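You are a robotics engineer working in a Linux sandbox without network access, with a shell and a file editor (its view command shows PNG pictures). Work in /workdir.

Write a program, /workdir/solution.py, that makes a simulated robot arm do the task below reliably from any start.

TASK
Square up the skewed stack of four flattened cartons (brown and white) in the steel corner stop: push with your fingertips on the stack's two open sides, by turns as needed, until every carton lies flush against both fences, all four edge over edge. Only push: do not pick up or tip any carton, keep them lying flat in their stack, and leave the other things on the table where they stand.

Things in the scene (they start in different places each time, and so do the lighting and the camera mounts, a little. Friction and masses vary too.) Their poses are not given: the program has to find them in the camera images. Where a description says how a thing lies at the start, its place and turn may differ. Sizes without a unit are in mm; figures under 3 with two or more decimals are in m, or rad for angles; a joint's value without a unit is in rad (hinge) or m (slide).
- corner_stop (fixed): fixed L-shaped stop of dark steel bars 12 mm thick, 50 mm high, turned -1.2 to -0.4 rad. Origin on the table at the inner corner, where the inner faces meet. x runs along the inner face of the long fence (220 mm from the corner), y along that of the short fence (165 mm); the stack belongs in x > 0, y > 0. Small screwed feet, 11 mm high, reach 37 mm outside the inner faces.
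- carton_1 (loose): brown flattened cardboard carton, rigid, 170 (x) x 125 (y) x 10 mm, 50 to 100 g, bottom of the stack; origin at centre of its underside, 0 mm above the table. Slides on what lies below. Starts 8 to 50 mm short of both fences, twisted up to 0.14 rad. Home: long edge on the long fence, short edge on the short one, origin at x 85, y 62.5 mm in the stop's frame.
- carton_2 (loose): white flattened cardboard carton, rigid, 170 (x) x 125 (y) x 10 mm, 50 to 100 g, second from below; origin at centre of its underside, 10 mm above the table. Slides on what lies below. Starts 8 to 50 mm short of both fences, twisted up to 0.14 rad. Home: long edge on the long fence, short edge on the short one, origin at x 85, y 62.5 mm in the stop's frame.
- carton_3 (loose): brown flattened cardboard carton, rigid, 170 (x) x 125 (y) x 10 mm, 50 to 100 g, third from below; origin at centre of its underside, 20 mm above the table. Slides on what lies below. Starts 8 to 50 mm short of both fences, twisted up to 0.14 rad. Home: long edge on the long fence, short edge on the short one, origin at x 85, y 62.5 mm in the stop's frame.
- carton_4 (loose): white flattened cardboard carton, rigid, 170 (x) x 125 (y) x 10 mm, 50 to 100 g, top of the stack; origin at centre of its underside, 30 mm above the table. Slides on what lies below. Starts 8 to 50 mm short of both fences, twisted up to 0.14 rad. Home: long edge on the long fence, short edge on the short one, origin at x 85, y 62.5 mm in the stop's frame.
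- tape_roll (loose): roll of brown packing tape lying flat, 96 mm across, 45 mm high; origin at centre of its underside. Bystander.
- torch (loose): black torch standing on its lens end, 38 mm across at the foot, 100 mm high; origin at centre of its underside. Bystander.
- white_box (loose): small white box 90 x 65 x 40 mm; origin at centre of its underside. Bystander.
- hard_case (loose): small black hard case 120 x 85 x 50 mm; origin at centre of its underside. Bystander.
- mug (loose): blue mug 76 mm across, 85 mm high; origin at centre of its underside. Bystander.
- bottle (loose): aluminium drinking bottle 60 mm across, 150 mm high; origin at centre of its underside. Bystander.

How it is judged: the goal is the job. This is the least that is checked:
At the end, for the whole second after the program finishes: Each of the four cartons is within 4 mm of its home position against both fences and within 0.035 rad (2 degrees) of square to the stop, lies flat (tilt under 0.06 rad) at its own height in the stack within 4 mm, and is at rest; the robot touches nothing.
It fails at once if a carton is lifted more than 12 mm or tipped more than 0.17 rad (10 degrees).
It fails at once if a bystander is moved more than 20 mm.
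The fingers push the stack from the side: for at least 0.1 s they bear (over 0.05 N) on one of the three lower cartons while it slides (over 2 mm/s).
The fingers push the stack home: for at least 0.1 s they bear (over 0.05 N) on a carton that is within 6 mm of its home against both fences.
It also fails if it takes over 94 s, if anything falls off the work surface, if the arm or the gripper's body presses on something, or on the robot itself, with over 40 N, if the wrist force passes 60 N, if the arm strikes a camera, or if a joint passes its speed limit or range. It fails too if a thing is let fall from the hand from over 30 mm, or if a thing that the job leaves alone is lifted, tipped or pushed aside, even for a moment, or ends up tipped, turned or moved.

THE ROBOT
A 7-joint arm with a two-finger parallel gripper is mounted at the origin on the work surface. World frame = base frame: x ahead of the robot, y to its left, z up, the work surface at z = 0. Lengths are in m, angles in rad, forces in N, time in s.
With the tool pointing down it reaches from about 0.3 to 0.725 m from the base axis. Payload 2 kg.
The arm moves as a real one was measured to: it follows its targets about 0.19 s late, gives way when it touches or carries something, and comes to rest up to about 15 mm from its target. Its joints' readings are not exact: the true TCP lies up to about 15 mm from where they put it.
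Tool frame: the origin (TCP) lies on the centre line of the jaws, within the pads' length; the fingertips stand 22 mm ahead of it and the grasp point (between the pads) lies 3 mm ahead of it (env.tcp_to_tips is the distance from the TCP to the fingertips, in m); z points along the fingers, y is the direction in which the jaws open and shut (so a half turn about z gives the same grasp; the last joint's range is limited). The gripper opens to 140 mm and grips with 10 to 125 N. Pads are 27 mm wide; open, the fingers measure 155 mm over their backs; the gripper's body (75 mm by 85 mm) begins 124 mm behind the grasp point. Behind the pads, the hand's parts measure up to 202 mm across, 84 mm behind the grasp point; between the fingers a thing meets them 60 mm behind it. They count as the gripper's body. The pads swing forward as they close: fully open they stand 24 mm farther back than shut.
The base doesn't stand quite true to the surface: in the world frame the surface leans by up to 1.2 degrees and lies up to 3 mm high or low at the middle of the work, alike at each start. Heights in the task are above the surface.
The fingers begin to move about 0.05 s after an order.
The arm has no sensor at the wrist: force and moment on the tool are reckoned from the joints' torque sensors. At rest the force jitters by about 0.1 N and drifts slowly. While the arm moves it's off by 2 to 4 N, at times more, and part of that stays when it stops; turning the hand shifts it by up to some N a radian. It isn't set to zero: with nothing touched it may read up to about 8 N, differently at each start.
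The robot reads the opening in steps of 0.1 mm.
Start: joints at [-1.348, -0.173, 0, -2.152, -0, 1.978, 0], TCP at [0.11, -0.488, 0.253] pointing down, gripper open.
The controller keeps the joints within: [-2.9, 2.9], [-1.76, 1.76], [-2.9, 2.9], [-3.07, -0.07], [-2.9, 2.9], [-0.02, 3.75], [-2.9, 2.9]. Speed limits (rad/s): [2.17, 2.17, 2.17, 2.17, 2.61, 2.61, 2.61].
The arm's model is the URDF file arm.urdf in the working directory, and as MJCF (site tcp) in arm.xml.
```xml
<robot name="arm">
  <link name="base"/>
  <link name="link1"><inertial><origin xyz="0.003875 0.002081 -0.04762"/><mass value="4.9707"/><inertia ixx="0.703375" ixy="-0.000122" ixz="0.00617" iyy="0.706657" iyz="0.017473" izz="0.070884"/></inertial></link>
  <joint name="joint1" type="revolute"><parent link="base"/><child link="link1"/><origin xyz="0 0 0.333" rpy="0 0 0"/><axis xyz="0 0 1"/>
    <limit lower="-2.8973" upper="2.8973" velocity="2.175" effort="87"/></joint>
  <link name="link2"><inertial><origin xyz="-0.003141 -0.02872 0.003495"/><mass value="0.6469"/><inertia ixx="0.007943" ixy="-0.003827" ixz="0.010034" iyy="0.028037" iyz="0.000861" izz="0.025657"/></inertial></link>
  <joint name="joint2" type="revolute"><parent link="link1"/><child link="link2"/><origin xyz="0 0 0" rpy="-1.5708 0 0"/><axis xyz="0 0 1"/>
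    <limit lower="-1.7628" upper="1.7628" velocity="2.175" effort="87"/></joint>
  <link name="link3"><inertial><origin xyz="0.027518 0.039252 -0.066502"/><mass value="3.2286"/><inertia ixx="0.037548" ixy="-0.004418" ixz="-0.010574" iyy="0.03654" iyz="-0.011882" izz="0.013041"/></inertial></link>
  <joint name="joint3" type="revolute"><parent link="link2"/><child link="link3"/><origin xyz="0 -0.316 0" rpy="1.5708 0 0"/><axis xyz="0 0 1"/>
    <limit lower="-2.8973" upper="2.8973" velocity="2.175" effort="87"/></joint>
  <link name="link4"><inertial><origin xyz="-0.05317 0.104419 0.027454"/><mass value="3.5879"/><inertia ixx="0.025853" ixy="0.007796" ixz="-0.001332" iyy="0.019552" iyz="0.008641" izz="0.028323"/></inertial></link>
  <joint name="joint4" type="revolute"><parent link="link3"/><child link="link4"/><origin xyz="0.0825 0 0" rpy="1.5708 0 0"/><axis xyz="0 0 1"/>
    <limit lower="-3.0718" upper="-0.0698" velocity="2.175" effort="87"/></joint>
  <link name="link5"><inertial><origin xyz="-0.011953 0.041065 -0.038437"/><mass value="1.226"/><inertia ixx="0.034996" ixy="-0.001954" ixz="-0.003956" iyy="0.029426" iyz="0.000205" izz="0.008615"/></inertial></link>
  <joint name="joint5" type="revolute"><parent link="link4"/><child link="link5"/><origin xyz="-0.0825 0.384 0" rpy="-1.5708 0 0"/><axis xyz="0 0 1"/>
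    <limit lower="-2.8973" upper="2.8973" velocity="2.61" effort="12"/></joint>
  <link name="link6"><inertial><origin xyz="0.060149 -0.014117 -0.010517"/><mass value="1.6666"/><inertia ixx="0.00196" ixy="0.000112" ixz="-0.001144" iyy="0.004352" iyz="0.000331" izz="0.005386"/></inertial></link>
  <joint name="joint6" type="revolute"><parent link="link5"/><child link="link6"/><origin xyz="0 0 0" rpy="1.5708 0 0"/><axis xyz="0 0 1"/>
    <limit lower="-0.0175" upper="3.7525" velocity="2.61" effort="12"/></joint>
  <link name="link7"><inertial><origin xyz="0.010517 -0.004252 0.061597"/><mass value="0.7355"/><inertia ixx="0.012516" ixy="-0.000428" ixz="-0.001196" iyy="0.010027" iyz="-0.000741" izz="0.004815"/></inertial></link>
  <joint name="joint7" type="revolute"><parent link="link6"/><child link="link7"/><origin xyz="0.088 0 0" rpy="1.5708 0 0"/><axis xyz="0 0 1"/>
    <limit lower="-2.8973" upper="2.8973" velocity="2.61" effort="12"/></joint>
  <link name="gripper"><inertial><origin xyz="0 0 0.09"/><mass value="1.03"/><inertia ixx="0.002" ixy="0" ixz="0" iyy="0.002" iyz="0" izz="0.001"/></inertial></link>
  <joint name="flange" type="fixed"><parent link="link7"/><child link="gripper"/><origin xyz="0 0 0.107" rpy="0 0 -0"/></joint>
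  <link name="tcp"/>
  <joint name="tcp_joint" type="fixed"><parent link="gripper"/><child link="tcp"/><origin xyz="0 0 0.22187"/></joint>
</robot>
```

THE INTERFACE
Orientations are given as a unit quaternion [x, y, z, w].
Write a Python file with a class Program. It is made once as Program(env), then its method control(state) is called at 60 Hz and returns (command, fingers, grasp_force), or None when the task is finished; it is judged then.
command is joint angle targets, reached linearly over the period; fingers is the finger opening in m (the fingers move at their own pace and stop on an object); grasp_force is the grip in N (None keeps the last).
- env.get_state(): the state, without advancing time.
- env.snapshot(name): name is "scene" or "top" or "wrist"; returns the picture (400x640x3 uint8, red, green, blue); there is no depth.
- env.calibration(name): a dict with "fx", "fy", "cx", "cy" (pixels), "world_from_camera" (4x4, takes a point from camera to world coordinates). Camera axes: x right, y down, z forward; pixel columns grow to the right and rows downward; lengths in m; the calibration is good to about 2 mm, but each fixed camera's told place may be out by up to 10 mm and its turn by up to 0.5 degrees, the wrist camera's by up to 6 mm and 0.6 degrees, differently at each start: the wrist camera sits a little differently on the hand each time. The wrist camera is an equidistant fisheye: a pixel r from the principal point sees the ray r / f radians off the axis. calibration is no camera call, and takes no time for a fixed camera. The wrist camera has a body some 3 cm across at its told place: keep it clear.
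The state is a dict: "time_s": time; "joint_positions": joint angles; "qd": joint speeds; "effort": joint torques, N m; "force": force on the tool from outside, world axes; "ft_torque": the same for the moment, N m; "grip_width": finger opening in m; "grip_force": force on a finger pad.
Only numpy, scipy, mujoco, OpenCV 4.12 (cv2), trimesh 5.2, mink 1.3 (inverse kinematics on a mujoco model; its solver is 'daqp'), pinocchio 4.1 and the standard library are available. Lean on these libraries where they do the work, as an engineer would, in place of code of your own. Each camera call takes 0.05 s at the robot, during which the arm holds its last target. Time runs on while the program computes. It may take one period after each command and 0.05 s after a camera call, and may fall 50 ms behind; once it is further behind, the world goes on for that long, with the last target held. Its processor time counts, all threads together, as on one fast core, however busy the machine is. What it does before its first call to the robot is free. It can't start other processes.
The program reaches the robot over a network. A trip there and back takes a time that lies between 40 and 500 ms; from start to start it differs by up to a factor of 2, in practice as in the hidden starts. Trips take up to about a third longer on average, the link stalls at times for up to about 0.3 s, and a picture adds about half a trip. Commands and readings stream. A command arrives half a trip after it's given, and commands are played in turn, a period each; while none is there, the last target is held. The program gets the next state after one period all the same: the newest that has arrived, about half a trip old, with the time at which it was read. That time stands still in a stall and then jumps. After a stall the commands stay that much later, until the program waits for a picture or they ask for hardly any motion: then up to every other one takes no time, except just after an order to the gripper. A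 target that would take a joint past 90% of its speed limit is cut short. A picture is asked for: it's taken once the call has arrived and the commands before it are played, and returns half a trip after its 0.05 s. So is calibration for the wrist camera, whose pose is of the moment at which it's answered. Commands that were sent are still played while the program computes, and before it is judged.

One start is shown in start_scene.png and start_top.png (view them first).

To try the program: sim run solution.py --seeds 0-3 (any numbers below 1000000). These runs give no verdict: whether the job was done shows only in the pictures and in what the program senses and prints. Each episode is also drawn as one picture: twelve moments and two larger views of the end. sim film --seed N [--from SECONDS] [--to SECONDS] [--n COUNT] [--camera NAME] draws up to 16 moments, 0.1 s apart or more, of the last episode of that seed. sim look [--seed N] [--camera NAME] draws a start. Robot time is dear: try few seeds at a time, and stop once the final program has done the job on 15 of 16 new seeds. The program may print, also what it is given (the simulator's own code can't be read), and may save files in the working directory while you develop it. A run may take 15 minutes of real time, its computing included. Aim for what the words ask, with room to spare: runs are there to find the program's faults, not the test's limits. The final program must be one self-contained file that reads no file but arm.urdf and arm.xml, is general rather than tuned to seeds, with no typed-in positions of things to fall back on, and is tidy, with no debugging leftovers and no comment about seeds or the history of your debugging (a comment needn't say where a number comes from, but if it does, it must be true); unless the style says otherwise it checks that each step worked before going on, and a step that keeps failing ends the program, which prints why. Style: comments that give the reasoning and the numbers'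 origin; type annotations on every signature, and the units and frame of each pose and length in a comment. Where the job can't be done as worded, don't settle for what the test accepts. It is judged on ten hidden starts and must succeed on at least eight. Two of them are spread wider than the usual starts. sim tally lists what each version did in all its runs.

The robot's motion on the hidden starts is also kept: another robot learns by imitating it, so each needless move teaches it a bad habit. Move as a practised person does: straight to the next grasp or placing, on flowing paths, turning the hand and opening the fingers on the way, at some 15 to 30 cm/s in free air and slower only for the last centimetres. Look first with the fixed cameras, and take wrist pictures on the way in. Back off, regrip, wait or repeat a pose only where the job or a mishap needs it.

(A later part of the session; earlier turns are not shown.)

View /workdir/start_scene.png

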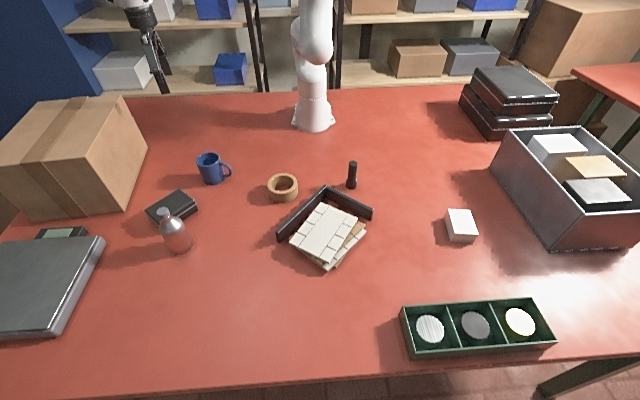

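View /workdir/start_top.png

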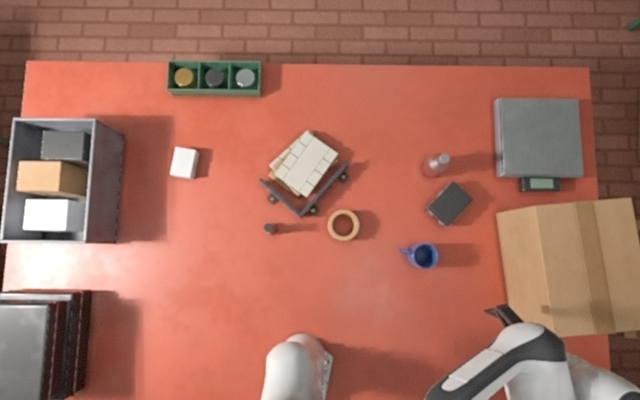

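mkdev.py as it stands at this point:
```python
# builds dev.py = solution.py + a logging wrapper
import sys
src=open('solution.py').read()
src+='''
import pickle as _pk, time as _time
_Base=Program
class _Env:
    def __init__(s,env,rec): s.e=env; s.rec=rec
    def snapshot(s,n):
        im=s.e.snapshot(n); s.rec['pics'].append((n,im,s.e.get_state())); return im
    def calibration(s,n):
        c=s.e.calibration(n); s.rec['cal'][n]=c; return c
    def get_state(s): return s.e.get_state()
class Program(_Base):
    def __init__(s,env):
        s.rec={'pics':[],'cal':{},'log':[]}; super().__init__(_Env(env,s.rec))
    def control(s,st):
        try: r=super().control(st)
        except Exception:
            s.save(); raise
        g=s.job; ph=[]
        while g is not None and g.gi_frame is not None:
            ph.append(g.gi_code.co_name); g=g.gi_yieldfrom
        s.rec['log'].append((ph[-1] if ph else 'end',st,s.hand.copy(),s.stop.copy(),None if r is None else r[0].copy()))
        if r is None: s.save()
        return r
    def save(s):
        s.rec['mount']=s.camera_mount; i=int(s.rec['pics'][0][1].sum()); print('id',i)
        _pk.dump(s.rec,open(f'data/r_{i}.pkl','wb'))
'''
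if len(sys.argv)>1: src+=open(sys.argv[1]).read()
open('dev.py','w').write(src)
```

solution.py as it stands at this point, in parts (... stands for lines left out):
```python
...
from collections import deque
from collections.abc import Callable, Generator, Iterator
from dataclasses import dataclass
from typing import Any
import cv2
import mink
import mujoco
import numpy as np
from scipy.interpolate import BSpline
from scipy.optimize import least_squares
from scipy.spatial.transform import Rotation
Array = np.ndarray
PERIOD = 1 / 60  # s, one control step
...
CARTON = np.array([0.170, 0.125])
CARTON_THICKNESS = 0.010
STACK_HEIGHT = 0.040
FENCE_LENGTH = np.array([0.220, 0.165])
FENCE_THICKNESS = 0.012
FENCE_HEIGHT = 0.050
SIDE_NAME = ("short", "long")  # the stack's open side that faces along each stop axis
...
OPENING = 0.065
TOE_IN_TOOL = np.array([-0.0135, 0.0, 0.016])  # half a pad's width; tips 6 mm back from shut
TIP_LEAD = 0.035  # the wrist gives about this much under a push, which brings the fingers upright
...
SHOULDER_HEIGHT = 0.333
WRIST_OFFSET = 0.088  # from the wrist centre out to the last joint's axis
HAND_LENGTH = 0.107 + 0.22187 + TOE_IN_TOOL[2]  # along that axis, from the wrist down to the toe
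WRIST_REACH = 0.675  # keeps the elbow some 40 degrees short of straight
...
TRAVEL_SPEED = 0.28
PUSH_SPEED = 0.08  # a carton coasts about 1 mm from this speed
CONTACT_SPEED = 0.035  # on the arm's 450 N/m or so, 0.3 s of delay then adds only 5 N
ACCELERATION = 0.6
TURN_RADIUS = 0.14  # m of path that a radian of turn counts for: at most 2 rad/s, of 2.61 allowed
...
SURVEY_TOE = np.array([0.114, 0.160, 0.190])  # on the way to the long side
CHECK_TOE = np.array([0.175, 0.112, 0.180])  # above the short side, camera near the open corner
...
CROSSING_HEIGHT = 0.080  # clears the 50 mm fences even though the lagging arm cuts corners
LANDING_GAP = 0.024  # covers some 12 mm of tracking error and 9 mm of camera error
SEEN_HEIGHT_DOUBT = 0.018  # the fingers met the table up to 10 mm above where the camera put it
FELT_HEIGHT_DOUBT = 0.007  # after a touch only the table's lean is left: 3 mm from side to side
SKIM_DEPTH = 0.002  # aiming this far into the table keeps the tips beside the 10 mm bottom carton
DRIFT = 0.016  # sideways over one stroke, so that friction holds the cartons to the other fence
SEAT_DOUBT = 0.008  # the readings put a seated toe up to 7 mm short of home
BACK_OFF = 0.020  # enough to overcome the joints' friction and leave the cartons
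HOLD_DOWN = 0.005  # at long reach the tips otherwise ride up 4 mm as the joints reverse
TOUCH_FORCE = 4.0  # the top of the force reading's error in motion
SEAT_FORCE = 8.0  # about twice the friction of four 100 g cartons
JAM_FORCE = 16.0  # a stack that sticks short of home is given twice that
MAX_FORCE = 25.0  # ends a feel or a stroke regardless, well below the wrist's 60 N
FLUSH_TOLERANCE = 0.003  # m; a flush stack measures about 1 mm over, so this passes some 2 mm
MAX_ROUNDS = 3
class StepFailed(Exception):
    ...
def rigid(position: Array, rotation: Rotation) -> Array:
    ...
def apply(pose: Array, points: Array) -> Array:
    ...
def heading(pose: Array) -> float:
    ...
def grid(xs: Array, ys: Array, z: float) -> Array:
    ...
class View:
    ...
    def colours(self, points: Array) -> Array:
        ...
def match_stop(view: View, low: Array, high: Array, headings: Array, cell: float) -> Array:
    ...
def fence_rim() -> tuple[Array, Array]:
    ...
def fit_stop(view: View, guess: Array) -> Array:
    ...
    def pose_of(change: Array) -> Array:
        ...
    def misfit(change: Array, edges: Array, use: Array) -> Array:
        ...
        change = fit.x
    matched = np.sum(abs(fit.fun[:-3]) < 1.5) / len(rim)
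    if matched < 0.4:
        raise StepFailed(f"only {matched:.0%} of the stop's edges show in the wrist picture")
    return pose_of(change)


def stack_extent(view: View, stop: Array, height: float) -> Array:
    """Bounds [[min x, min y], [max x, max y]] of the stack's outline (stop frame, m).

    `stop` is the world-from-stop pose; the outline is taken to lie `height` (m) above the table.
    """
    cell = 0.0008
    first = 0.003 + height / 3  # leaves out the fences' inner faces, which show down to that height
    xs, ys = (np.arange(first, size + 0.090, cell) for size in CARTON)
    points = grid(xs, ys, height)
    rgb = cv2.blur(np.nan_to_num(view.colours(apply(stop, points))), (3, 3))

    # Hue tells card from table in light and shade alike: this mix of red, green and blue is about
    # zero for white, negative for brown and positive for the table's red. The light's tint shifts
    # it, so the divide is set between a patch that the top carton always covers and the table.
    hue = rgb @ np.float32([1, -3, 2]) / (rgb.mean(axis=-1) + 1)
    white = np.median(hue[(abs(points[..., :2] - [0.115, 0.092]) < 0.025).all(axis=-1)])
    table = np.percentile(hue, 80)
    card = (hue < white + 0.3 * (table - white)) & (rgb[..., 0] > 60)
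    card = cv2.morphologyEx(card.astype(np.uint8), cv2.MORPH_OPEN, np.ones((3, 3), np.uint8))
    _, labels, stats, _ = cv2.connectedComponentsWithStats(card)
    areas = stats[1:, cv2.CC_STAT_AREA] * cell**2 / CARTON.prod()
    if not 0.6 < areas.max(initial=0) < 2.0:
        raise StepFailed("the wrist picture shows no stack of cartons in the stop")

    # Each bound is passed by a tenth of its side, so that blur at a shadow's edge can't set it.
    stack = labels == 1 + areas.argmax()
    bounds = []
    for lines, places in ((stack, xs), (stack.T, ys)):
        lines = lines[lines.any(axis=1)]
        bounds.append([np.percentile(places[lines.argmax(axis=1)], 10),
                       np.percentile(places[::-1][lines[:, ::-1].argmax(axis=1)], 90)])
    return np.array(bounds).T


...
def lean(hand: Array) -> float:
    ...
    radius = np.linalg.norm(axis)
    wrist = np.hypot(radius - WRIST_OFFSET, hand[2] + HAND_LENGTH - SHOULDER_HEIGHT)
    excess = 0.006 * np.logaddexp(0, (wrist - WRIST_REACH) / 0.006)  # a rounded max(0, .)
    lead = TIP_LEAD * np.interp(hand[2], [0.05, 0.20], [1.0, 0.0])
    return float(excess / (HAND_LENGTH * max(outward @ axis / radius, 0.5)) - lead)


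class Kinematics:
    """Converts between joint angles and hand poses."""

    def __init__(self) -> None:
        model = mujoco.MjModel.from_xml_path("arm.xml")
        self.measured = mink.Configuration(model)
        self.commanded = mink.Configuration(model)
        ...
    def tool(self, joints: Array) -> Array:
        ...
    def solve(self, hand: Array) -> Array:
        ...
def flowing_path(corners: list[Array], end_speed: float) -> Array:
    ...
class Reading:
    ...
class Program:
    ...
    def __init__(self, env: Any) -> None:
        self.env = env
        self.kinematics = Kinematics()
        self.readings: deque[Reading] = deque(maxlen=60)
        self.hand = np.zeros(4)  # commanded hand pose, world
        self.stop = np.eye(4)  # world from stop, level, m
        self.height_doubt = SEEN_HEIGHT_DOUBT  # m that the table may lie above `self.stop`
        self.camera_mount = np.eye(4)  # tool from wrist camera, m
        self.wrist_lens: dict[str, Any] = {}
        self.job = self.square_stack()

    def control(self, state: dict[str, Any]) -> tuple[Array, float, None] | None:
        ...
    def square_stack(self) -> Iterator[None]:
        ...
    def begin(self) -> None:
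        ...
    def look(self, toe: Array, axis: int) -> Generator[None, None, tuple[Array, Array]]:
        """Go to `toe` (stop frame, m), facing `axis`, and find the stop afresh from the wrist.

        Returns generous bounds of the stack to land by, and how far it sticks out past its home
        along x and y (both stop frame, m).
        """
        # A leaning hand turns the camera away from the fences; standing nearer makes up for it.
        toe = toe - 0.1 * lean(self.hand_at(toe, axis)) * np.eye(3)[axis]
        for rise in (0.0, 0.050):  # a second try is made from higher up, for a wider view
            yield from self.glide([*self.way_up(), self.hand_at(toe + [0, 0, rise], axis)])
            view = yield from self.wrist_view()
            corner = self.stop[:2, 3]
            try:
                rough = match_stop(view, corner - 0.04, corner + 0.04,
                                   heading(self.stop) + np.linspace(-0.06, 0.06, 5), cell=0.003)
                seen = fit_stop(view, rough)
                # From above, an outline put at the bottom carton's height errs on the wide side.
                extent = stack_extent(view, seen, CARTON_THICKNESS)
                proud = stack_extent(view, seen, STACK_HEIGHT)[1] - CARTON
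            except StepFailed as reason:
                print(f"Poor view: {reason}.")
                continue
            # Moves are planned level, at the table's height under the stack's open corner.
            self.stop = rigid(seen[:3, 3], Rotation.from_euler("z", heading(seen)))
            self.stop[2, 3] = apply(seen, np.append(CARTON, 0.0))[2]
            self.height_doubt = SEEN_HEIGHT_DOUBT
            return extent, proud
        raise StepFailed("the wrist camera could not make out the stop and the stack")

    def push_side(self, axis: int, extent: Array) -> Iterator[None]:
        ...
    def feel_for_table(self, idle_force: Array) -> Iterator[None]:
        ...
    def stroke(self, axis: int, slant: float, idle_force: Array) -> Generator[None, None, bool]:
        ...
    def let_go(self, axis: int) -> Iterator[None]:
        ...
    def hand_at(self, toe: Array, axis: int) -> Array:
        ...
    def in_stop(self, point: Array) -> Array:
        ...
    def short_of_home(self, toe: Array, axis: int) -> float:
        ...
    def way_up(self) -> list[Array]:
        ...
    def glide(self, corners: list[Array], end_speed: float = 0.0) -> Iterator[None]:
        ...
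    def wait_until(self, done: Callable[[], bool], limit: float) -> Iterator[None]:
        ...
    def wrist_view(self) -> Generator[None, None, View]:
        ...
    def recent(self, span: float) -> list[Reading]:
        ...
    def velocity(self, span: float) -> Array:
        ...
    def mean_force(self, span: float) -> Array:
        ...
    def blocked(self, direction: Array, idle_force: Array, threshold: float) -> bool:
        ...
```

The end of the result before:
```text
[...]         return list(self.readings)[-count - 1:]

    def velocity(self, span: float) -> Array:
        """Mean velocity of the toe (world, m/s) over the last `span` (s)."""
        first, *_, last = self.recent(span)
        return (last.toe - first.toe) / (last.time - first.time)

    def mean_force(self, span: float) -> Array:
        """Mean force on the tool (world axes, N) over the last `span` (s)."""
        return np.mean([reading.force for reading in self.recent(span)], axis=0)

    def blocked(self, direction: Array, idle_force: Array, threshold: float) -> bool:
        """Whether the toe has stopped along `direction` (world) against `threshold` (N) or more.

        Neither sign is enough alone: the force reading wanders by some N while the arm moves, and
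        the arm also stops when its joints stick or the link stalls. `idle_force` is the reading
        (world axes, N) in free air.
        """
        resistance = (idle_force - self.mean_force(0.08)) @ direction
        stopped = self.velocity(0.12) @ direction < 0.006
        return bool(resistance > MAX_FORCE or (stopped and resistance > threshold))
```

```bash
cd /workdir; cat > extra.py <<'E'
_P2=Program
class Program(_P2):
    faults=0
    def stroke(s,axis,slant,idle):
        global SKIM_DEPTH
        fault = axis==0 and s.faults==0 and int(s.rec['pics'][0][1].sum())==81610861
        if fault: s.faults=1; SKIM_DEPTH=-0.019
        r=yield from super().stroke(axis,slant,idle)
        SKIM_DEPTH=0.002
        return r
    def square_stack(s):
        yield from super().square_stack()
        h=s.hand_at(np.array([0.27,0.17,0.07]),0); h[3]+=0.5
        yield from s.glide([h+[0,0,.08,0],h])
        yield from s.wrist_view()
E
python mkdev.py extra.py; sim run dev.py --seeds 2,14 | tee out.txt
python - <<'E'
import pickle,re,cv2,numpy as np
ims=[]
for i in re.findall(r'id (\d+)',open('/workdir/out.txt').read()):
    r=pickle.load(open(f'/workdir/data/r_{i}.pkl','rb'))
    ims.append(np.hstack([cv2.resize(p[1][0:230,150:470],None,fx=3,fy=3,interpolation=cv2.INTER_CUBIC) for p in (r['pics'][2],r['pics'][-1])]))
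cv2.imwrite('/workdir/pics/a.png',np.vstack(ims)[...,::-1])
E
```

View /workdir/pics/a.png

```text
seed 2: ran (27.46 s, 0.16 s of it while the program computed)
  peaks (forces smoothed over 0.04 s; joint_speed as a share of its limit): {'wrist_N': 12.6, 'joint_speed': 0.52}
  printed:
    The stack sticks out by 0.9 mm on its long side and 4.7 mm on its short side.
    The stack sticks out by 0.9 mm on its long side and 0.2 mm on its short side.
    The stack is square in the stop.
    id 81610861
seed 14: ran (19.71 s, 0.12 s of it while the program computed)
  peaks (forces smoothed over 0.04 s; joint_speed as a share of its limit): {'wrist_N': 13.33, 'joint_speed': 0.54}
  printed:
    The stack sticks out by 0.1 mm on its long side and -0.1 mm on its short side.
    The stack is square in the stop.
    id 80589872
seed 2 drawn, picture: /workdir/pics/film_23_2.png
seed 14 drawn, picture: /workdir/pics/film_23_14.png
2 run
```

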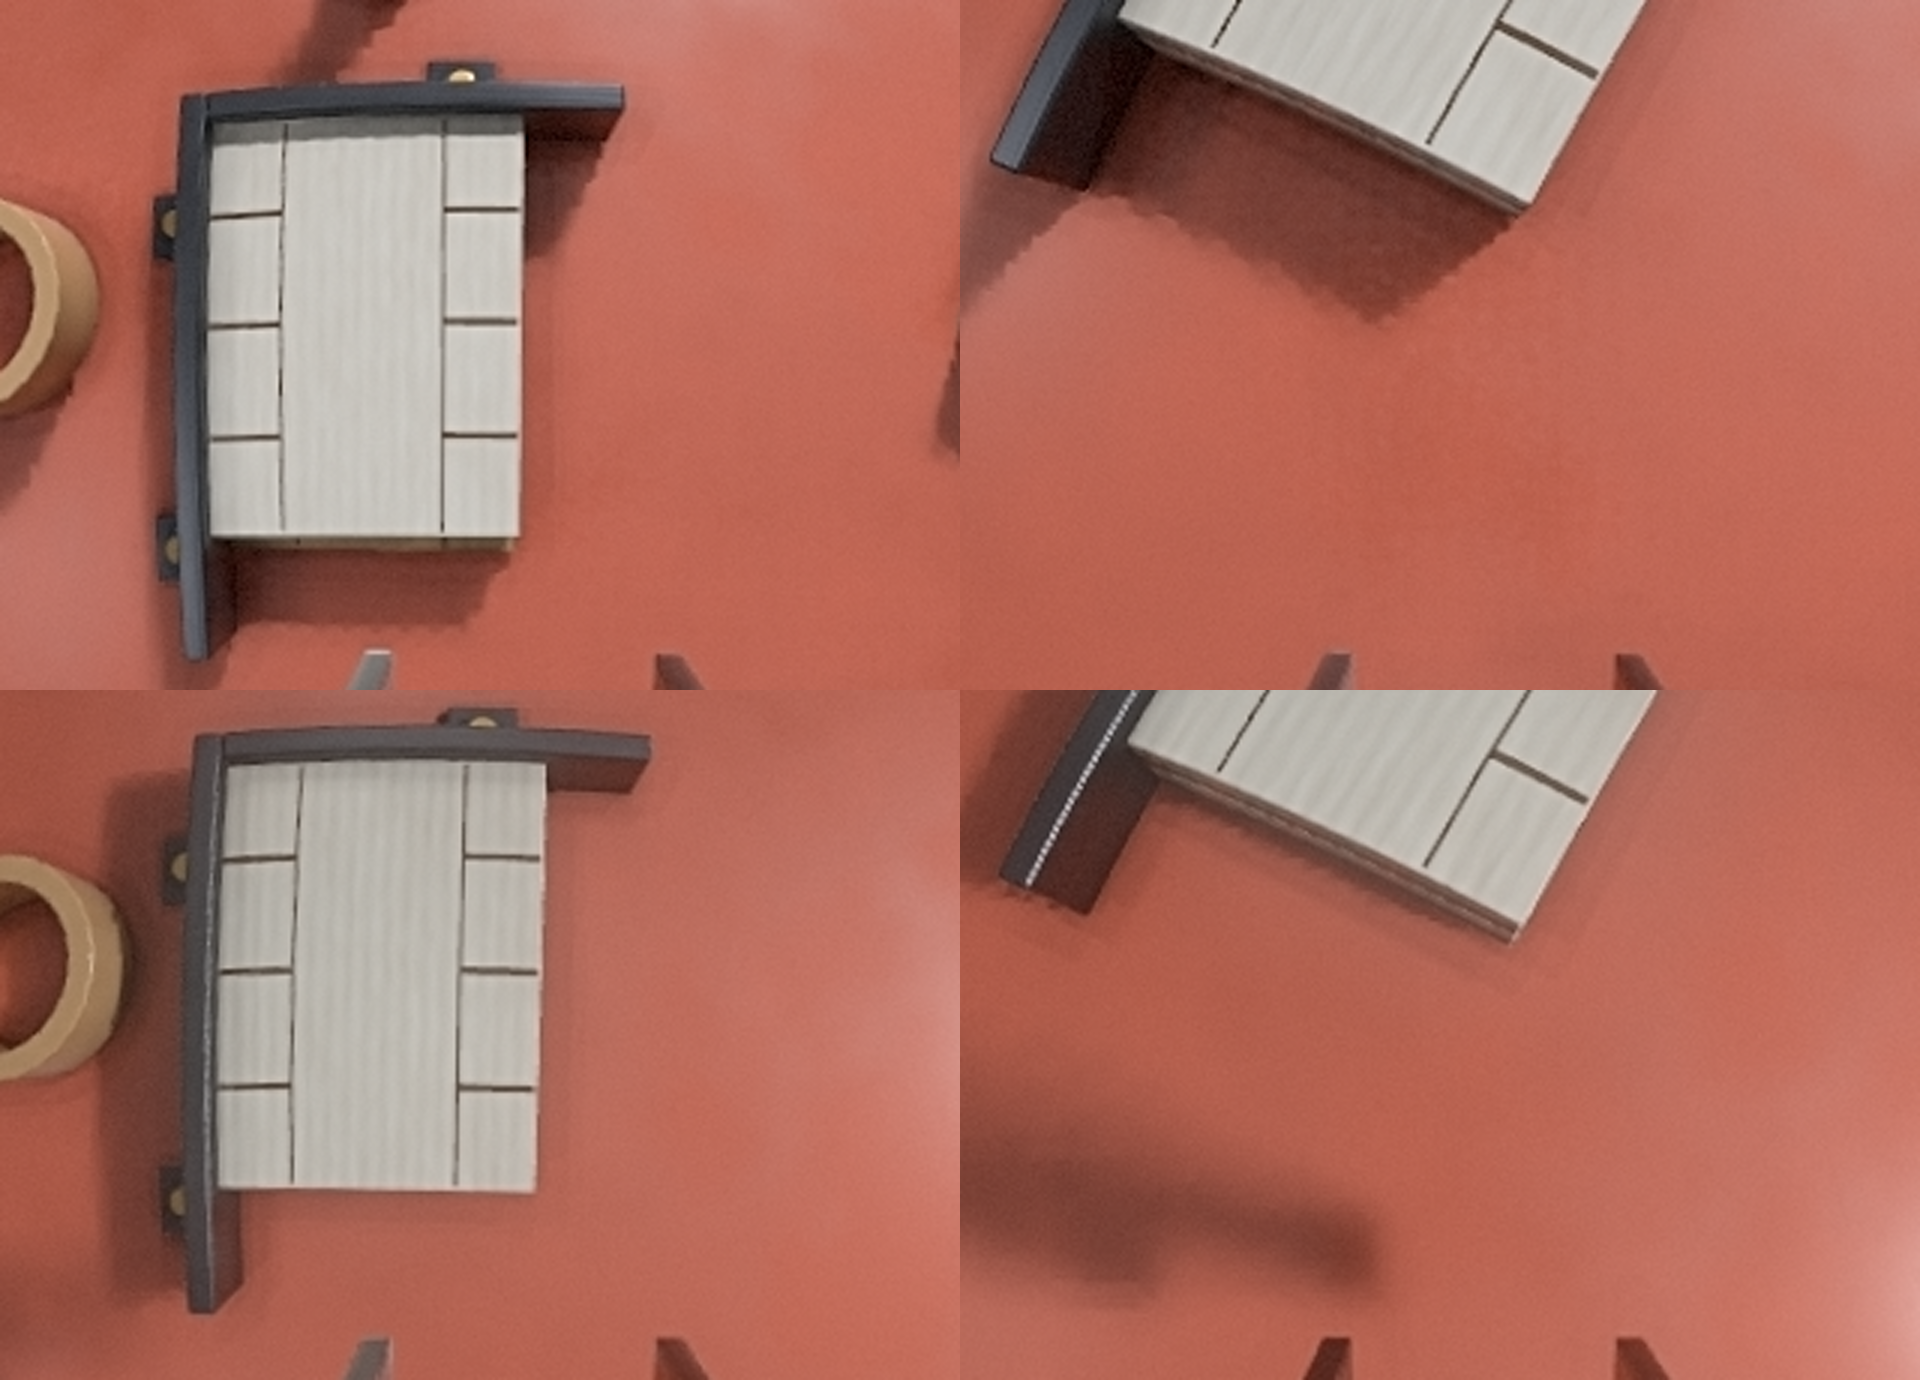

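```bash
cd /workdir; cat > t.py <<'E'
import pickle,numpy as np,glob
np.set_printoptions(precision=1,suppress=True,linewidth=250,floatmode='fixed')
src=open('solution.py').read(); A={'__name__':'__main__'};B={'__name__':'__main__'}
exec(src,A); exec(src.replace('rgb[..., 0] > 60','rgb[..., 0] > 35'),B); K=A['Kinematics']()
for f in sorted(glob.glob('data/r_*')):
    r=pickle.load(open(f,'rb')); S=r['log'][-1][3]; o=f[7:15]
    for k,(n,im,st) in enumerate(r['pics'][1:3]):
        v=A['View'](im,r['cal']['wrist'],K.tool(st['joint_positions'])@r['mount'],True); s=A['fit_stop'](v,S)
        o+=' | '+' '.join(str((M['stack_extent'](v,s,(.01,.04)[k])[1]-A['CARTON'])*1e3) for M in (A,B))
    print(o)
E
python t.py
```

```text
80589872 | [41.9 49.3] [41.9 49.3] | [-0.1  0.1] [-0.1  0.1]
81318823 | [45.9 62.1] [45.9 62.1] | [0.7 0.9] [0.7 0.9]
81610861 | [55.5 51.1] [55.5 51.1] | [5.0 0.9] [5.0 0.9]
81640702 | [44.3 53.3] [44.3 53.3] | [0.7 0.9] [0.7 0.9]
84060444 | [44.3 59.7] [44.3 59.7] | [0.7 0.9] [0.7 0.9]
89836444 | [56.3 46.1] [56.3 46.1] | [-0.1  0.9] [-0.1  0.9]
90755200 | [56.3 58.9] [56.3 58.9] | [-0.1  0.9] [-0.1  0.9]
93584494 | [45.9 50.3] [45.9 50.3] | [-0.1  0.9] [-0.1  0.9]
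96042042 | [38.7 46.9] [38.7 46.9] | [-0.1  0.9] [-0.1  0.9]
96418555 | [45.9 52.5] [45.9 52.5] | [1.5 0.9] [1.5 0.9]
97234214 | [52.3 58.1] [52.3 58.1] | [-0.9  0.1] [-0.9  0.1]
```

```bash
cd /workdir; python - <<'E'
s=open('solution.py').read()
s=s.replace("& (rgb[..., 0] > 60)","& (rgb[..., 0] > 35)  # black has no hue")
open('solution.py','w').write(s)
E
awk 'length>100{print FILENAME":"FNR}' solution.py; sim run solution.py --seeds 100-103 | tee f1.txt; sim run solution.py --seeds 104-107 | tee f2.txt
```

```text
seed 100: ran (17.67 s)
  peaks (forces smoothed over 0.04 s; joint_speed as a share of its limit): {'wrist_N': 10.66, 'joint_speed': 0.52}
  printed:
    The stack sticks out by 0.9 mm on its long side and 0.7 mm on its short side.
    The stack is square in the stop.
seed 101: ran (18.83 s)
  peaks (forces smoothed over 0.04 s; joint_speed as a share of its limit): {'wrist_N': 14.0, 'joint_speed': 0.6}
  printed:
    The stack sticks out by 0.9 mm on its long side and 0.7 mm on its short side.
    The stack is square in the stop.
seed 102: ran (18.71 s)
  peaks (forces smoothed over 0.04 s; joint_speed as a share of its limit): {'wrist_N': 12.84, 'joint_speed': 0.53}
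  printed:
    The stack sticks out by 0.1 mm on its long side and -0.1 mm on its short side.
    The stack is square in the stop.
seed 103: ran (19.06 s)
  peaks (forces smoothed over 0.04 s; joint_speed as a share of its limit): {'wrist_N': 13.88, 'joint_speed': 0.54}
  printed:
    The stack sticks out by 0.9 mm on its long side and 1.5 mm on its short side.
    The stack is square in the stop.
seed 100 drawn, picture: /workdir/pics/film_27_100.png
seed 101 drawn, picture: /workdir/pics/film_27_101.png
seed 102 drawn, picture: /workdir/pics/film_27_102.png
seed 103 drawn, picture: /workdir/pics/film_27_103.png
4 run
seed 104: ran (18.47 s, 0.06 s of it while the program computed)
  peaks (forces smoothed over 0.04 s; joint_speed as a share of its limit): {'wrist_N': 11.14, 'joint_speed': 0.53}
  printed:
    The stack sticks out by 0.9 mm on its long side and 0.7 mm on its short side.
    The stack is square in the stop.
seed 105: ran (18.48 s)
  peaks (forces smoothed over 0.04 s; joint_speed as a share of its limit): {'wrist_N': 14.4, 'joint_speed': 0.53}
  printed:
    The stack sticks out by 0.9 mm on its long side and -0.1 mm on its short side.
    The stack is square in the stop.
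seed 106: ran (18.19 s, 0.12 s of it while the program computed)
  peaks (forces smoothed over 0.04 s; joint_speed as a share of its limit): {'wrist_N': 13.26, 'joint_speed': 0.53}
  printed:
    The stack sticks out by 0.1 mm on its long side and 0.7 mm on its short side.
    The stack is square in the stop.
seed 107: ran (17.91 s, 0.05 s of it while the program computed)
  peaks (forces smoothed over 0.04 s; joint_speed as a share of its limit): {'wrist_N': 11.35, 'joint_speed': 0.53}
  printed:
    The stack sticks out by 0.9 mm on its long side and -0.1 mm on its short side.
    The stack is square in the stop.
seed 104 drawn, picture: /workdir/pics/film_31_104.png
seed 105 drawn, picture: /workdir/pics/film_31_105.png
seed 106 drawn, picture: /workdir/pics/film_31_106.png
seed 107 drawn, picture: /workdir/pics/film_31_107.png
4 run
```

```bash
cd /workdir; sim run solution.py --seeds 108-111 | tee f3.txt | grep -v drawn; sim run solution.py --seeds 112-115 | tee f4.txt | grep -v drawn
python - <<'E'
import re,cv2,numpy as np
fs=re.findall(r'picture: (\S+)',''.join(open(f'/workdir/f{i}.txt').read() for i in (1,2,3,4)))
A=[];B=[]
for f in fs:
    im=cv2.imread(f); A.append(cv2.resize(im[735:935,150:400],None,fx=1.9,fy=1.9,interpolation=cv2.INTER_CUBIC))
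    a,b=im[0:225,0:300],im[450:675,900:1200]; B.append(np.hstack([a[70:],cv2.absdiff(a,b)[70:]]))
cv2.imwrite('/workdir/pics/a.png',np.vstack([np.hstack(A[i:i+4]) for i in range(0,16,4)]))
B+= [B[0]*0]*2
cv2.imwrite('/workdir/pics/b.png',np.vstack([np.hstack(B[i:i+3]) for i in range(0,18,3)]))
E
sim tally solution.py
```

View /workdir/pics/a.png

View /workdir/pics/b.png

```text
seed 108: ran (17.2 s)
  peaks (forces smoothed over 0.04 s; joint_speed as a share of its limit): {'wrist_N': 10.91, 'joint_speed': 0.52}
  printed:
    The stack sticks out by 0.9 mm on its long side and -0.1 mm on its short side.
    The stack is square in the stop.
seed 109: ran (18.72 s)
  peaks (forces smoothed over 0.04 s; joint_speed as a share of its limit): {'wrist_N': 12.68, 'joint_speed': 0.51}
  printed:
    The stack sticks out by 0.1 mm on its long side and -0.1 mm on its short side.
    The stack is square in the stop.
seed 110: ran (19.35 s, 0.05 s of it while the program computed)
  peaks (forces smoothed over 0.04 s; joint_speed as a share of its limit): {'wrist_N': 14.28, 'joint_speed': 0.55}
  printed:
    The stack sticks out by 0.9 mm on its long side and -0.1 mm on its short side.
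    The stack is square in the stop.
seed 111: ran (18.43 s)
  peaks (forces smoothed over 0.04 s; joint_speed as a share of its limit): {'wrist_N': 12.67, 'joint_speed': 0.53}
  printed:
    The stack sticks out by 0.9 mm on its long side and -0.1 mm on its short side.
    The stack is square in the stop.
4 run
seed 112: ran (17.95 s)
  peaks (forces smoothed over 0.04 s; joint_speed as a share of its limit): {'wrist_N': 12.94, 'joint_speed': 0.5}
  printed:
    The stack sticks out by 0.9 mm on its long side and -0.1 mm on its short side.
    The stack is square in the stop.
seed 113: ran (18.64 s)
  peaks (forces smoothed over 0.04 s; joint_speed as a share of its limit): {'wrist_N': 17.26, 'joint_speed': 0.53}
  printed:
    The stack sticks out by 0.9 mm on its long side and 0.7 mm on its short side.
    The stack is square in the stop.
seed 114: ran (27.29 s, 0.13 s of it while the program computed)
  peaks (forces smoothed over 0.04 s; joint_speed as a share of its limit): {'wrist_N': 31.02, 'joint_speed': 0.58}
  printed:
    Looking again: the fingertips did not meet the table.
    The stack sticks out by 40.9 mm on its long side and 66.3 mm on its short side.
    Looking again: the fingertips met something 51 mm above the table.
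    The stack sticks out by 36.1 mm on its long side and 89.5 mm on its short side.
    The stack sticks out by -9.5 mm on its long side and 19.1 mm on its short side.
    Stopped: the stack is not square after 3 rounds of pushing.
seed 115: ran (18.53 s)
  peaks (forces smoothed over 0.04 s; joint_speed as a share of its limit): {'wrist_N': 11.46, 'joint_speed': 0.54}
  printed:
    The stack sticks out by 0.1 mm on its long side and -0.1 mm on its short side.
    The stack is square in the stop.
4 run
version 1, probe0.py: 6 runs, on seeds 0-5; peak wrist force 0 N, highest fall 0 mm, largest shift of a thing to be left alone 0 mm
version 2, probe1.py: 2 runs, on seeds 1,4; peak wrist force 60 N, highest fall 0 mm, largest shift of a thing to be left alone 0 mm
version 3, dev.py: 1 runs, on seeds 4; peak wrist force 12 N, highest fall 0 mm, largest shift of a thing to be left alone 0 mm
version 4, dev.py: 4 runs, on seeds 0-2,5; peak wrist force 13 N, highest fall 0 mm, largest shift of a thing to be left alone 0 mm
version 5, dev.py: 4 runs, on seeds 10,25,36,41; peak wrist force 16 N, highest fall 0 mm, largest shift of a thing to be left alone 0 mm
version 6, dev.py: 3 runs, on seeds 10,36,55; peak wrist force 15 N, highest fall 0 mm, largest shift of a thing to be left alone 0 mm
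version 7, dev.py: 1 runs, on seeds 10; peak wrist force 15 N, highest fall 0 mm, largest shift of a thing to be left alone 0 mm
version 8, dev.py: 2 runs, on seeds 2,14; peak wrist force 13 N, highest fall 0 mm, largest shift of a thing to be left alone 0 mm
version 9, solution.py as it stands: 16 runs, on seeds 100-115; peak wrist force 31 N, highest fall 0 mm, largest shift of a thing to be left alone 0 mm
```

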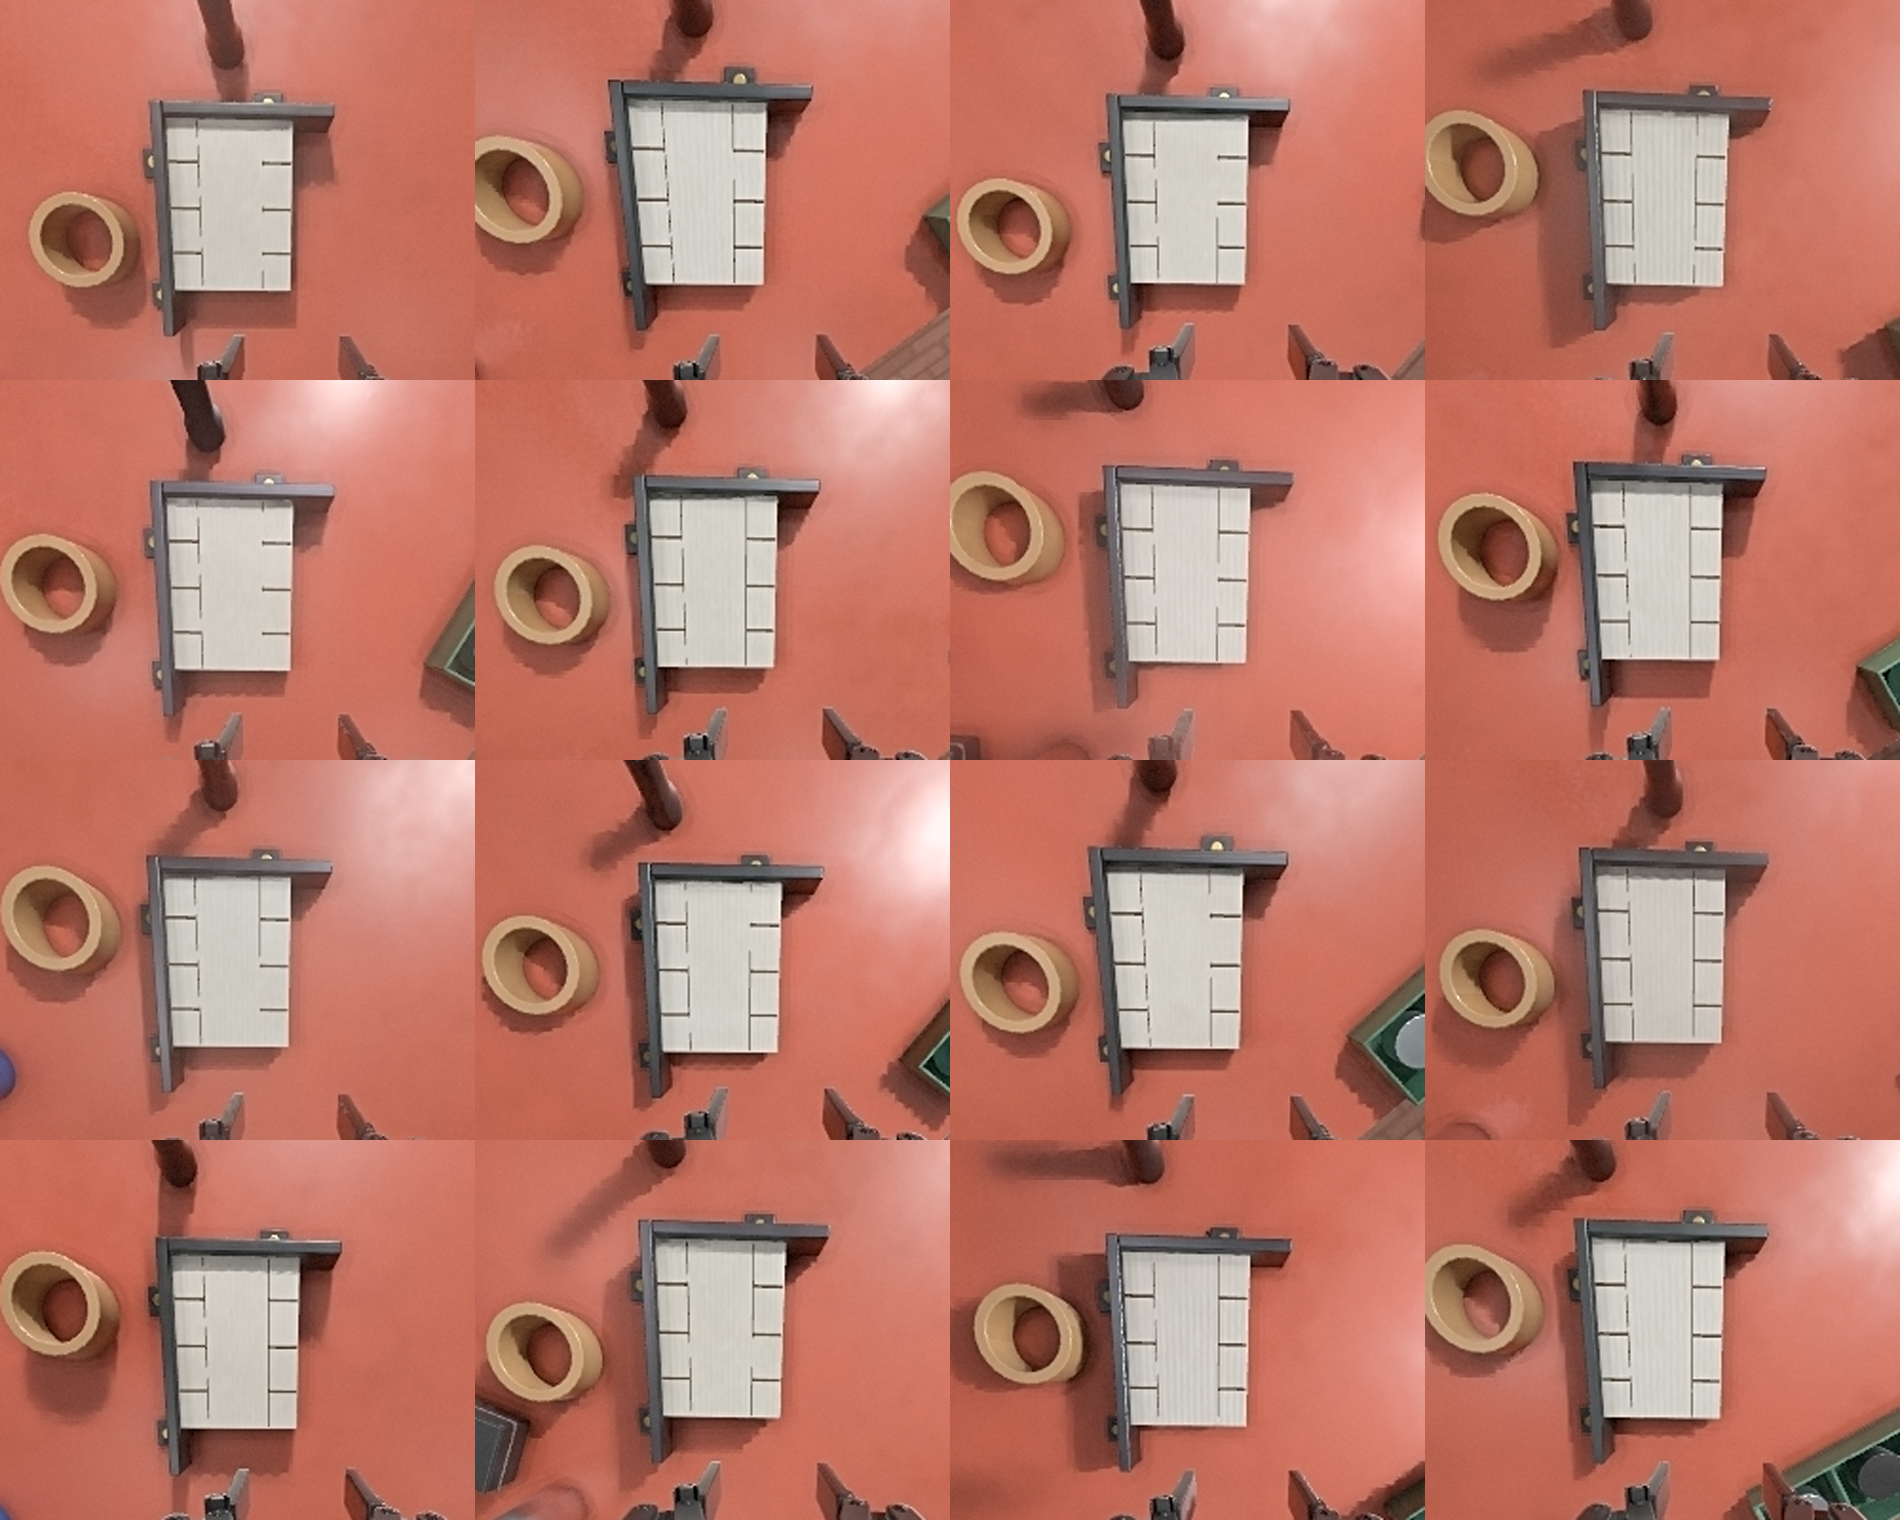

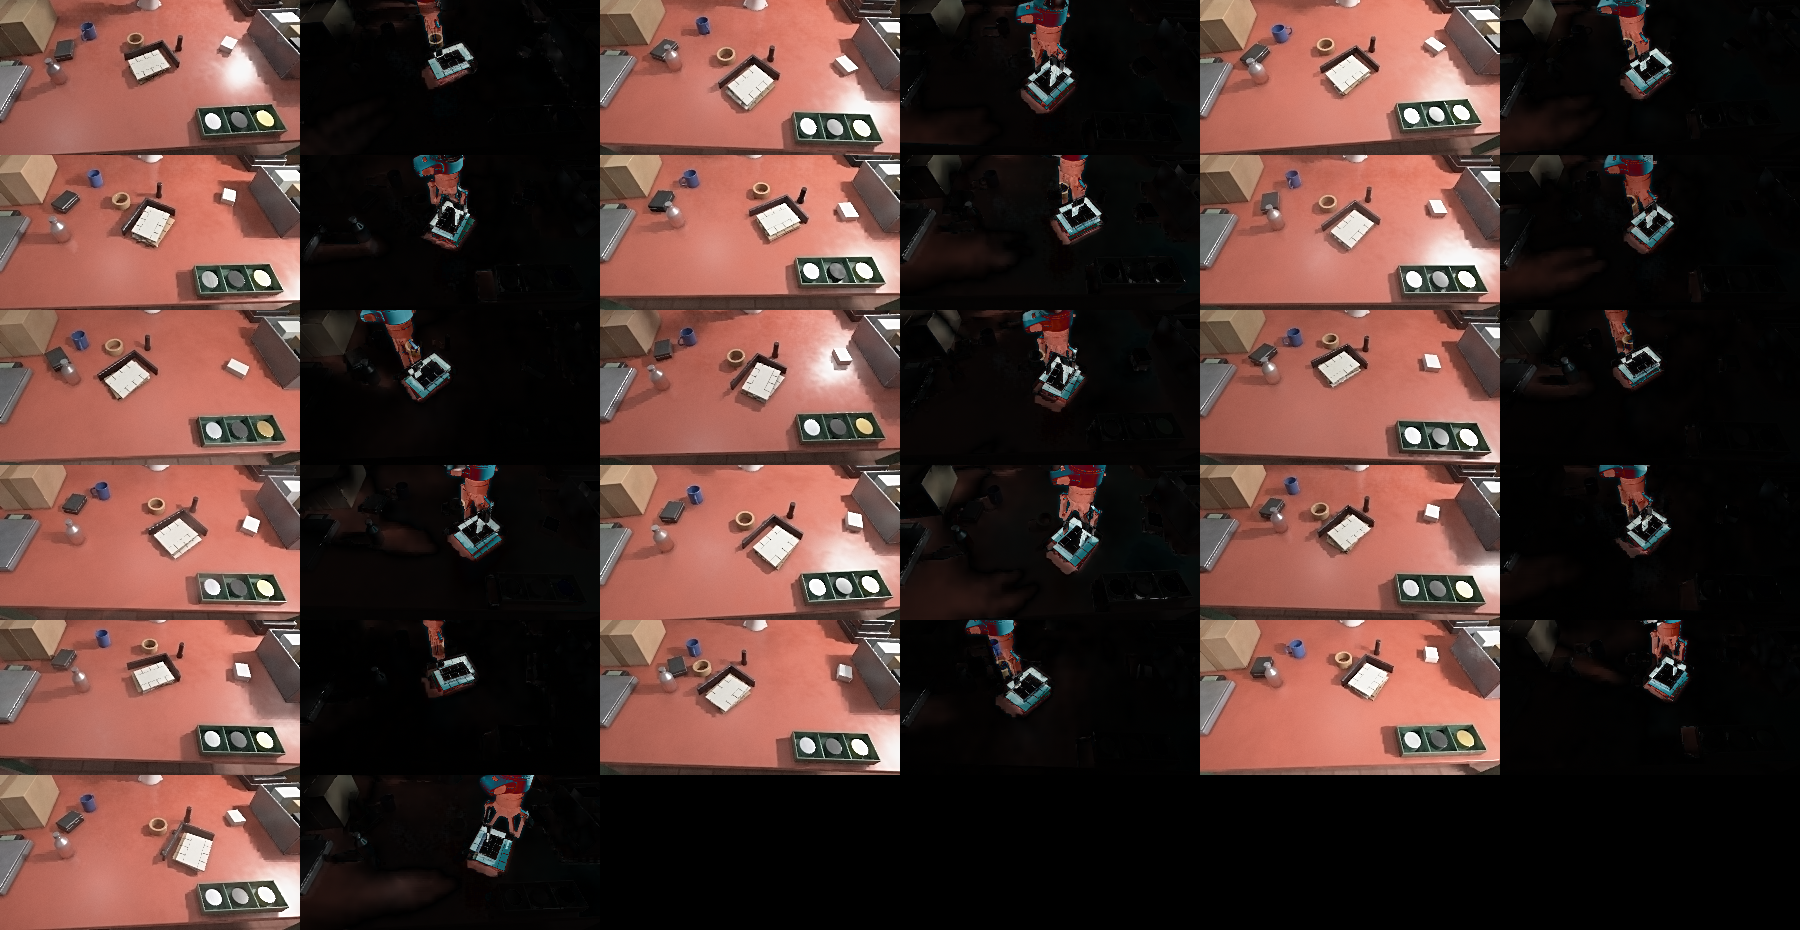

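```bash
cd /workdir; python mkdev.py; sim run dev.py --seeds 114 | tee out.txt; cat > t.py <<'E'
import pickle,re,cv2,numpy as np
from solution import *
np.set_printoptions(precision=1,suppress=True)
i=re.findall(r'id (\d+)',open('out.txt').read())[0]; r=pickle.load(open(f'data/r_{i}.pkl','rb'));K=Kinematics(); S=r['log'][5][3]; out=[]
print(S[:3,3]*1e3,heading(S))
for n,im,st in r['pics'][1:3]:
    v=View(im,r['cal']['wrist'],K.tool(st['joint_positions'])@r['mount'],True); c=S[:2,3]
    g=match_stop(v,c-.04,c+.04,heading(S)+np.linspace(-.06,.06,5),.003); s=fit_stop(v,g); print(g[:3,3]*1e3,heading(g),s[:3,3]*1e3,heading(s),np.degrees(s[:2,2]))
    row=[]
    for p in (g,s):
        a=np.nan_to_num(v.colours(apply(p,grid(np.arange(-.05,.27,.0005),np.arange(-.05,.22,.0005),.05)))).astype(np.uint8)
        for q in fence_rim()[0]: cv2.circle(a,(int(round((q[0]+.05)/.0005)),int(round((q[1]+.05)/.0005))),1,(0,255,0))
        row.append(a[::-1])
    out.append(np.hstack(row))
cv2.imwrite('pics/a.png',np.vstack(out)[...,::-1])
E
python t.py
```

View /workdir/pics/a.png

```text
seed 114: ran (21.47 s, 0.1 s of it while the program computed)
  peaks (forces smoothed over 0.04 s; joint_speed as a share of its limit): {'wrist_N': 30.97, 'joint_speed': 0.61}
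  printed:
    Looking again: the fingertips did not meet the table.
    The stack sticks out by 40.9 mm on its long side and 67.1 mm on its short side.
    Looking again: the fingertips met something 51 mm above the table.
    The stack sticks out by 6.5 mm on its long side and 59.2 mm on its short side.
    Looking again: the fingertips did not meet the table.
    Poor view: only 1% of the stop's edges show in the wrist picture.
    Poor view: only 2% of the stop's edges show in the wrist picture.
    Stopped: the wrist camera could not make out the stop and the stack.
    id 82145345
seed 114 drawn, picture: /workdir/pics/film_40_114.png
1 run
[420.9  56.4   0. ] -0.6499999999999991
[440.6  53.1   0. ] -0.6199999999999991 [457.3  44.9  -4.6] -0.4798167484355654 [-21.3  23.2]
[437.6  47.1   0. ] -0.6199999999999991 [439.6  46.3 -24. ] -0.5591230601900498 [-7.1 14.8]
```

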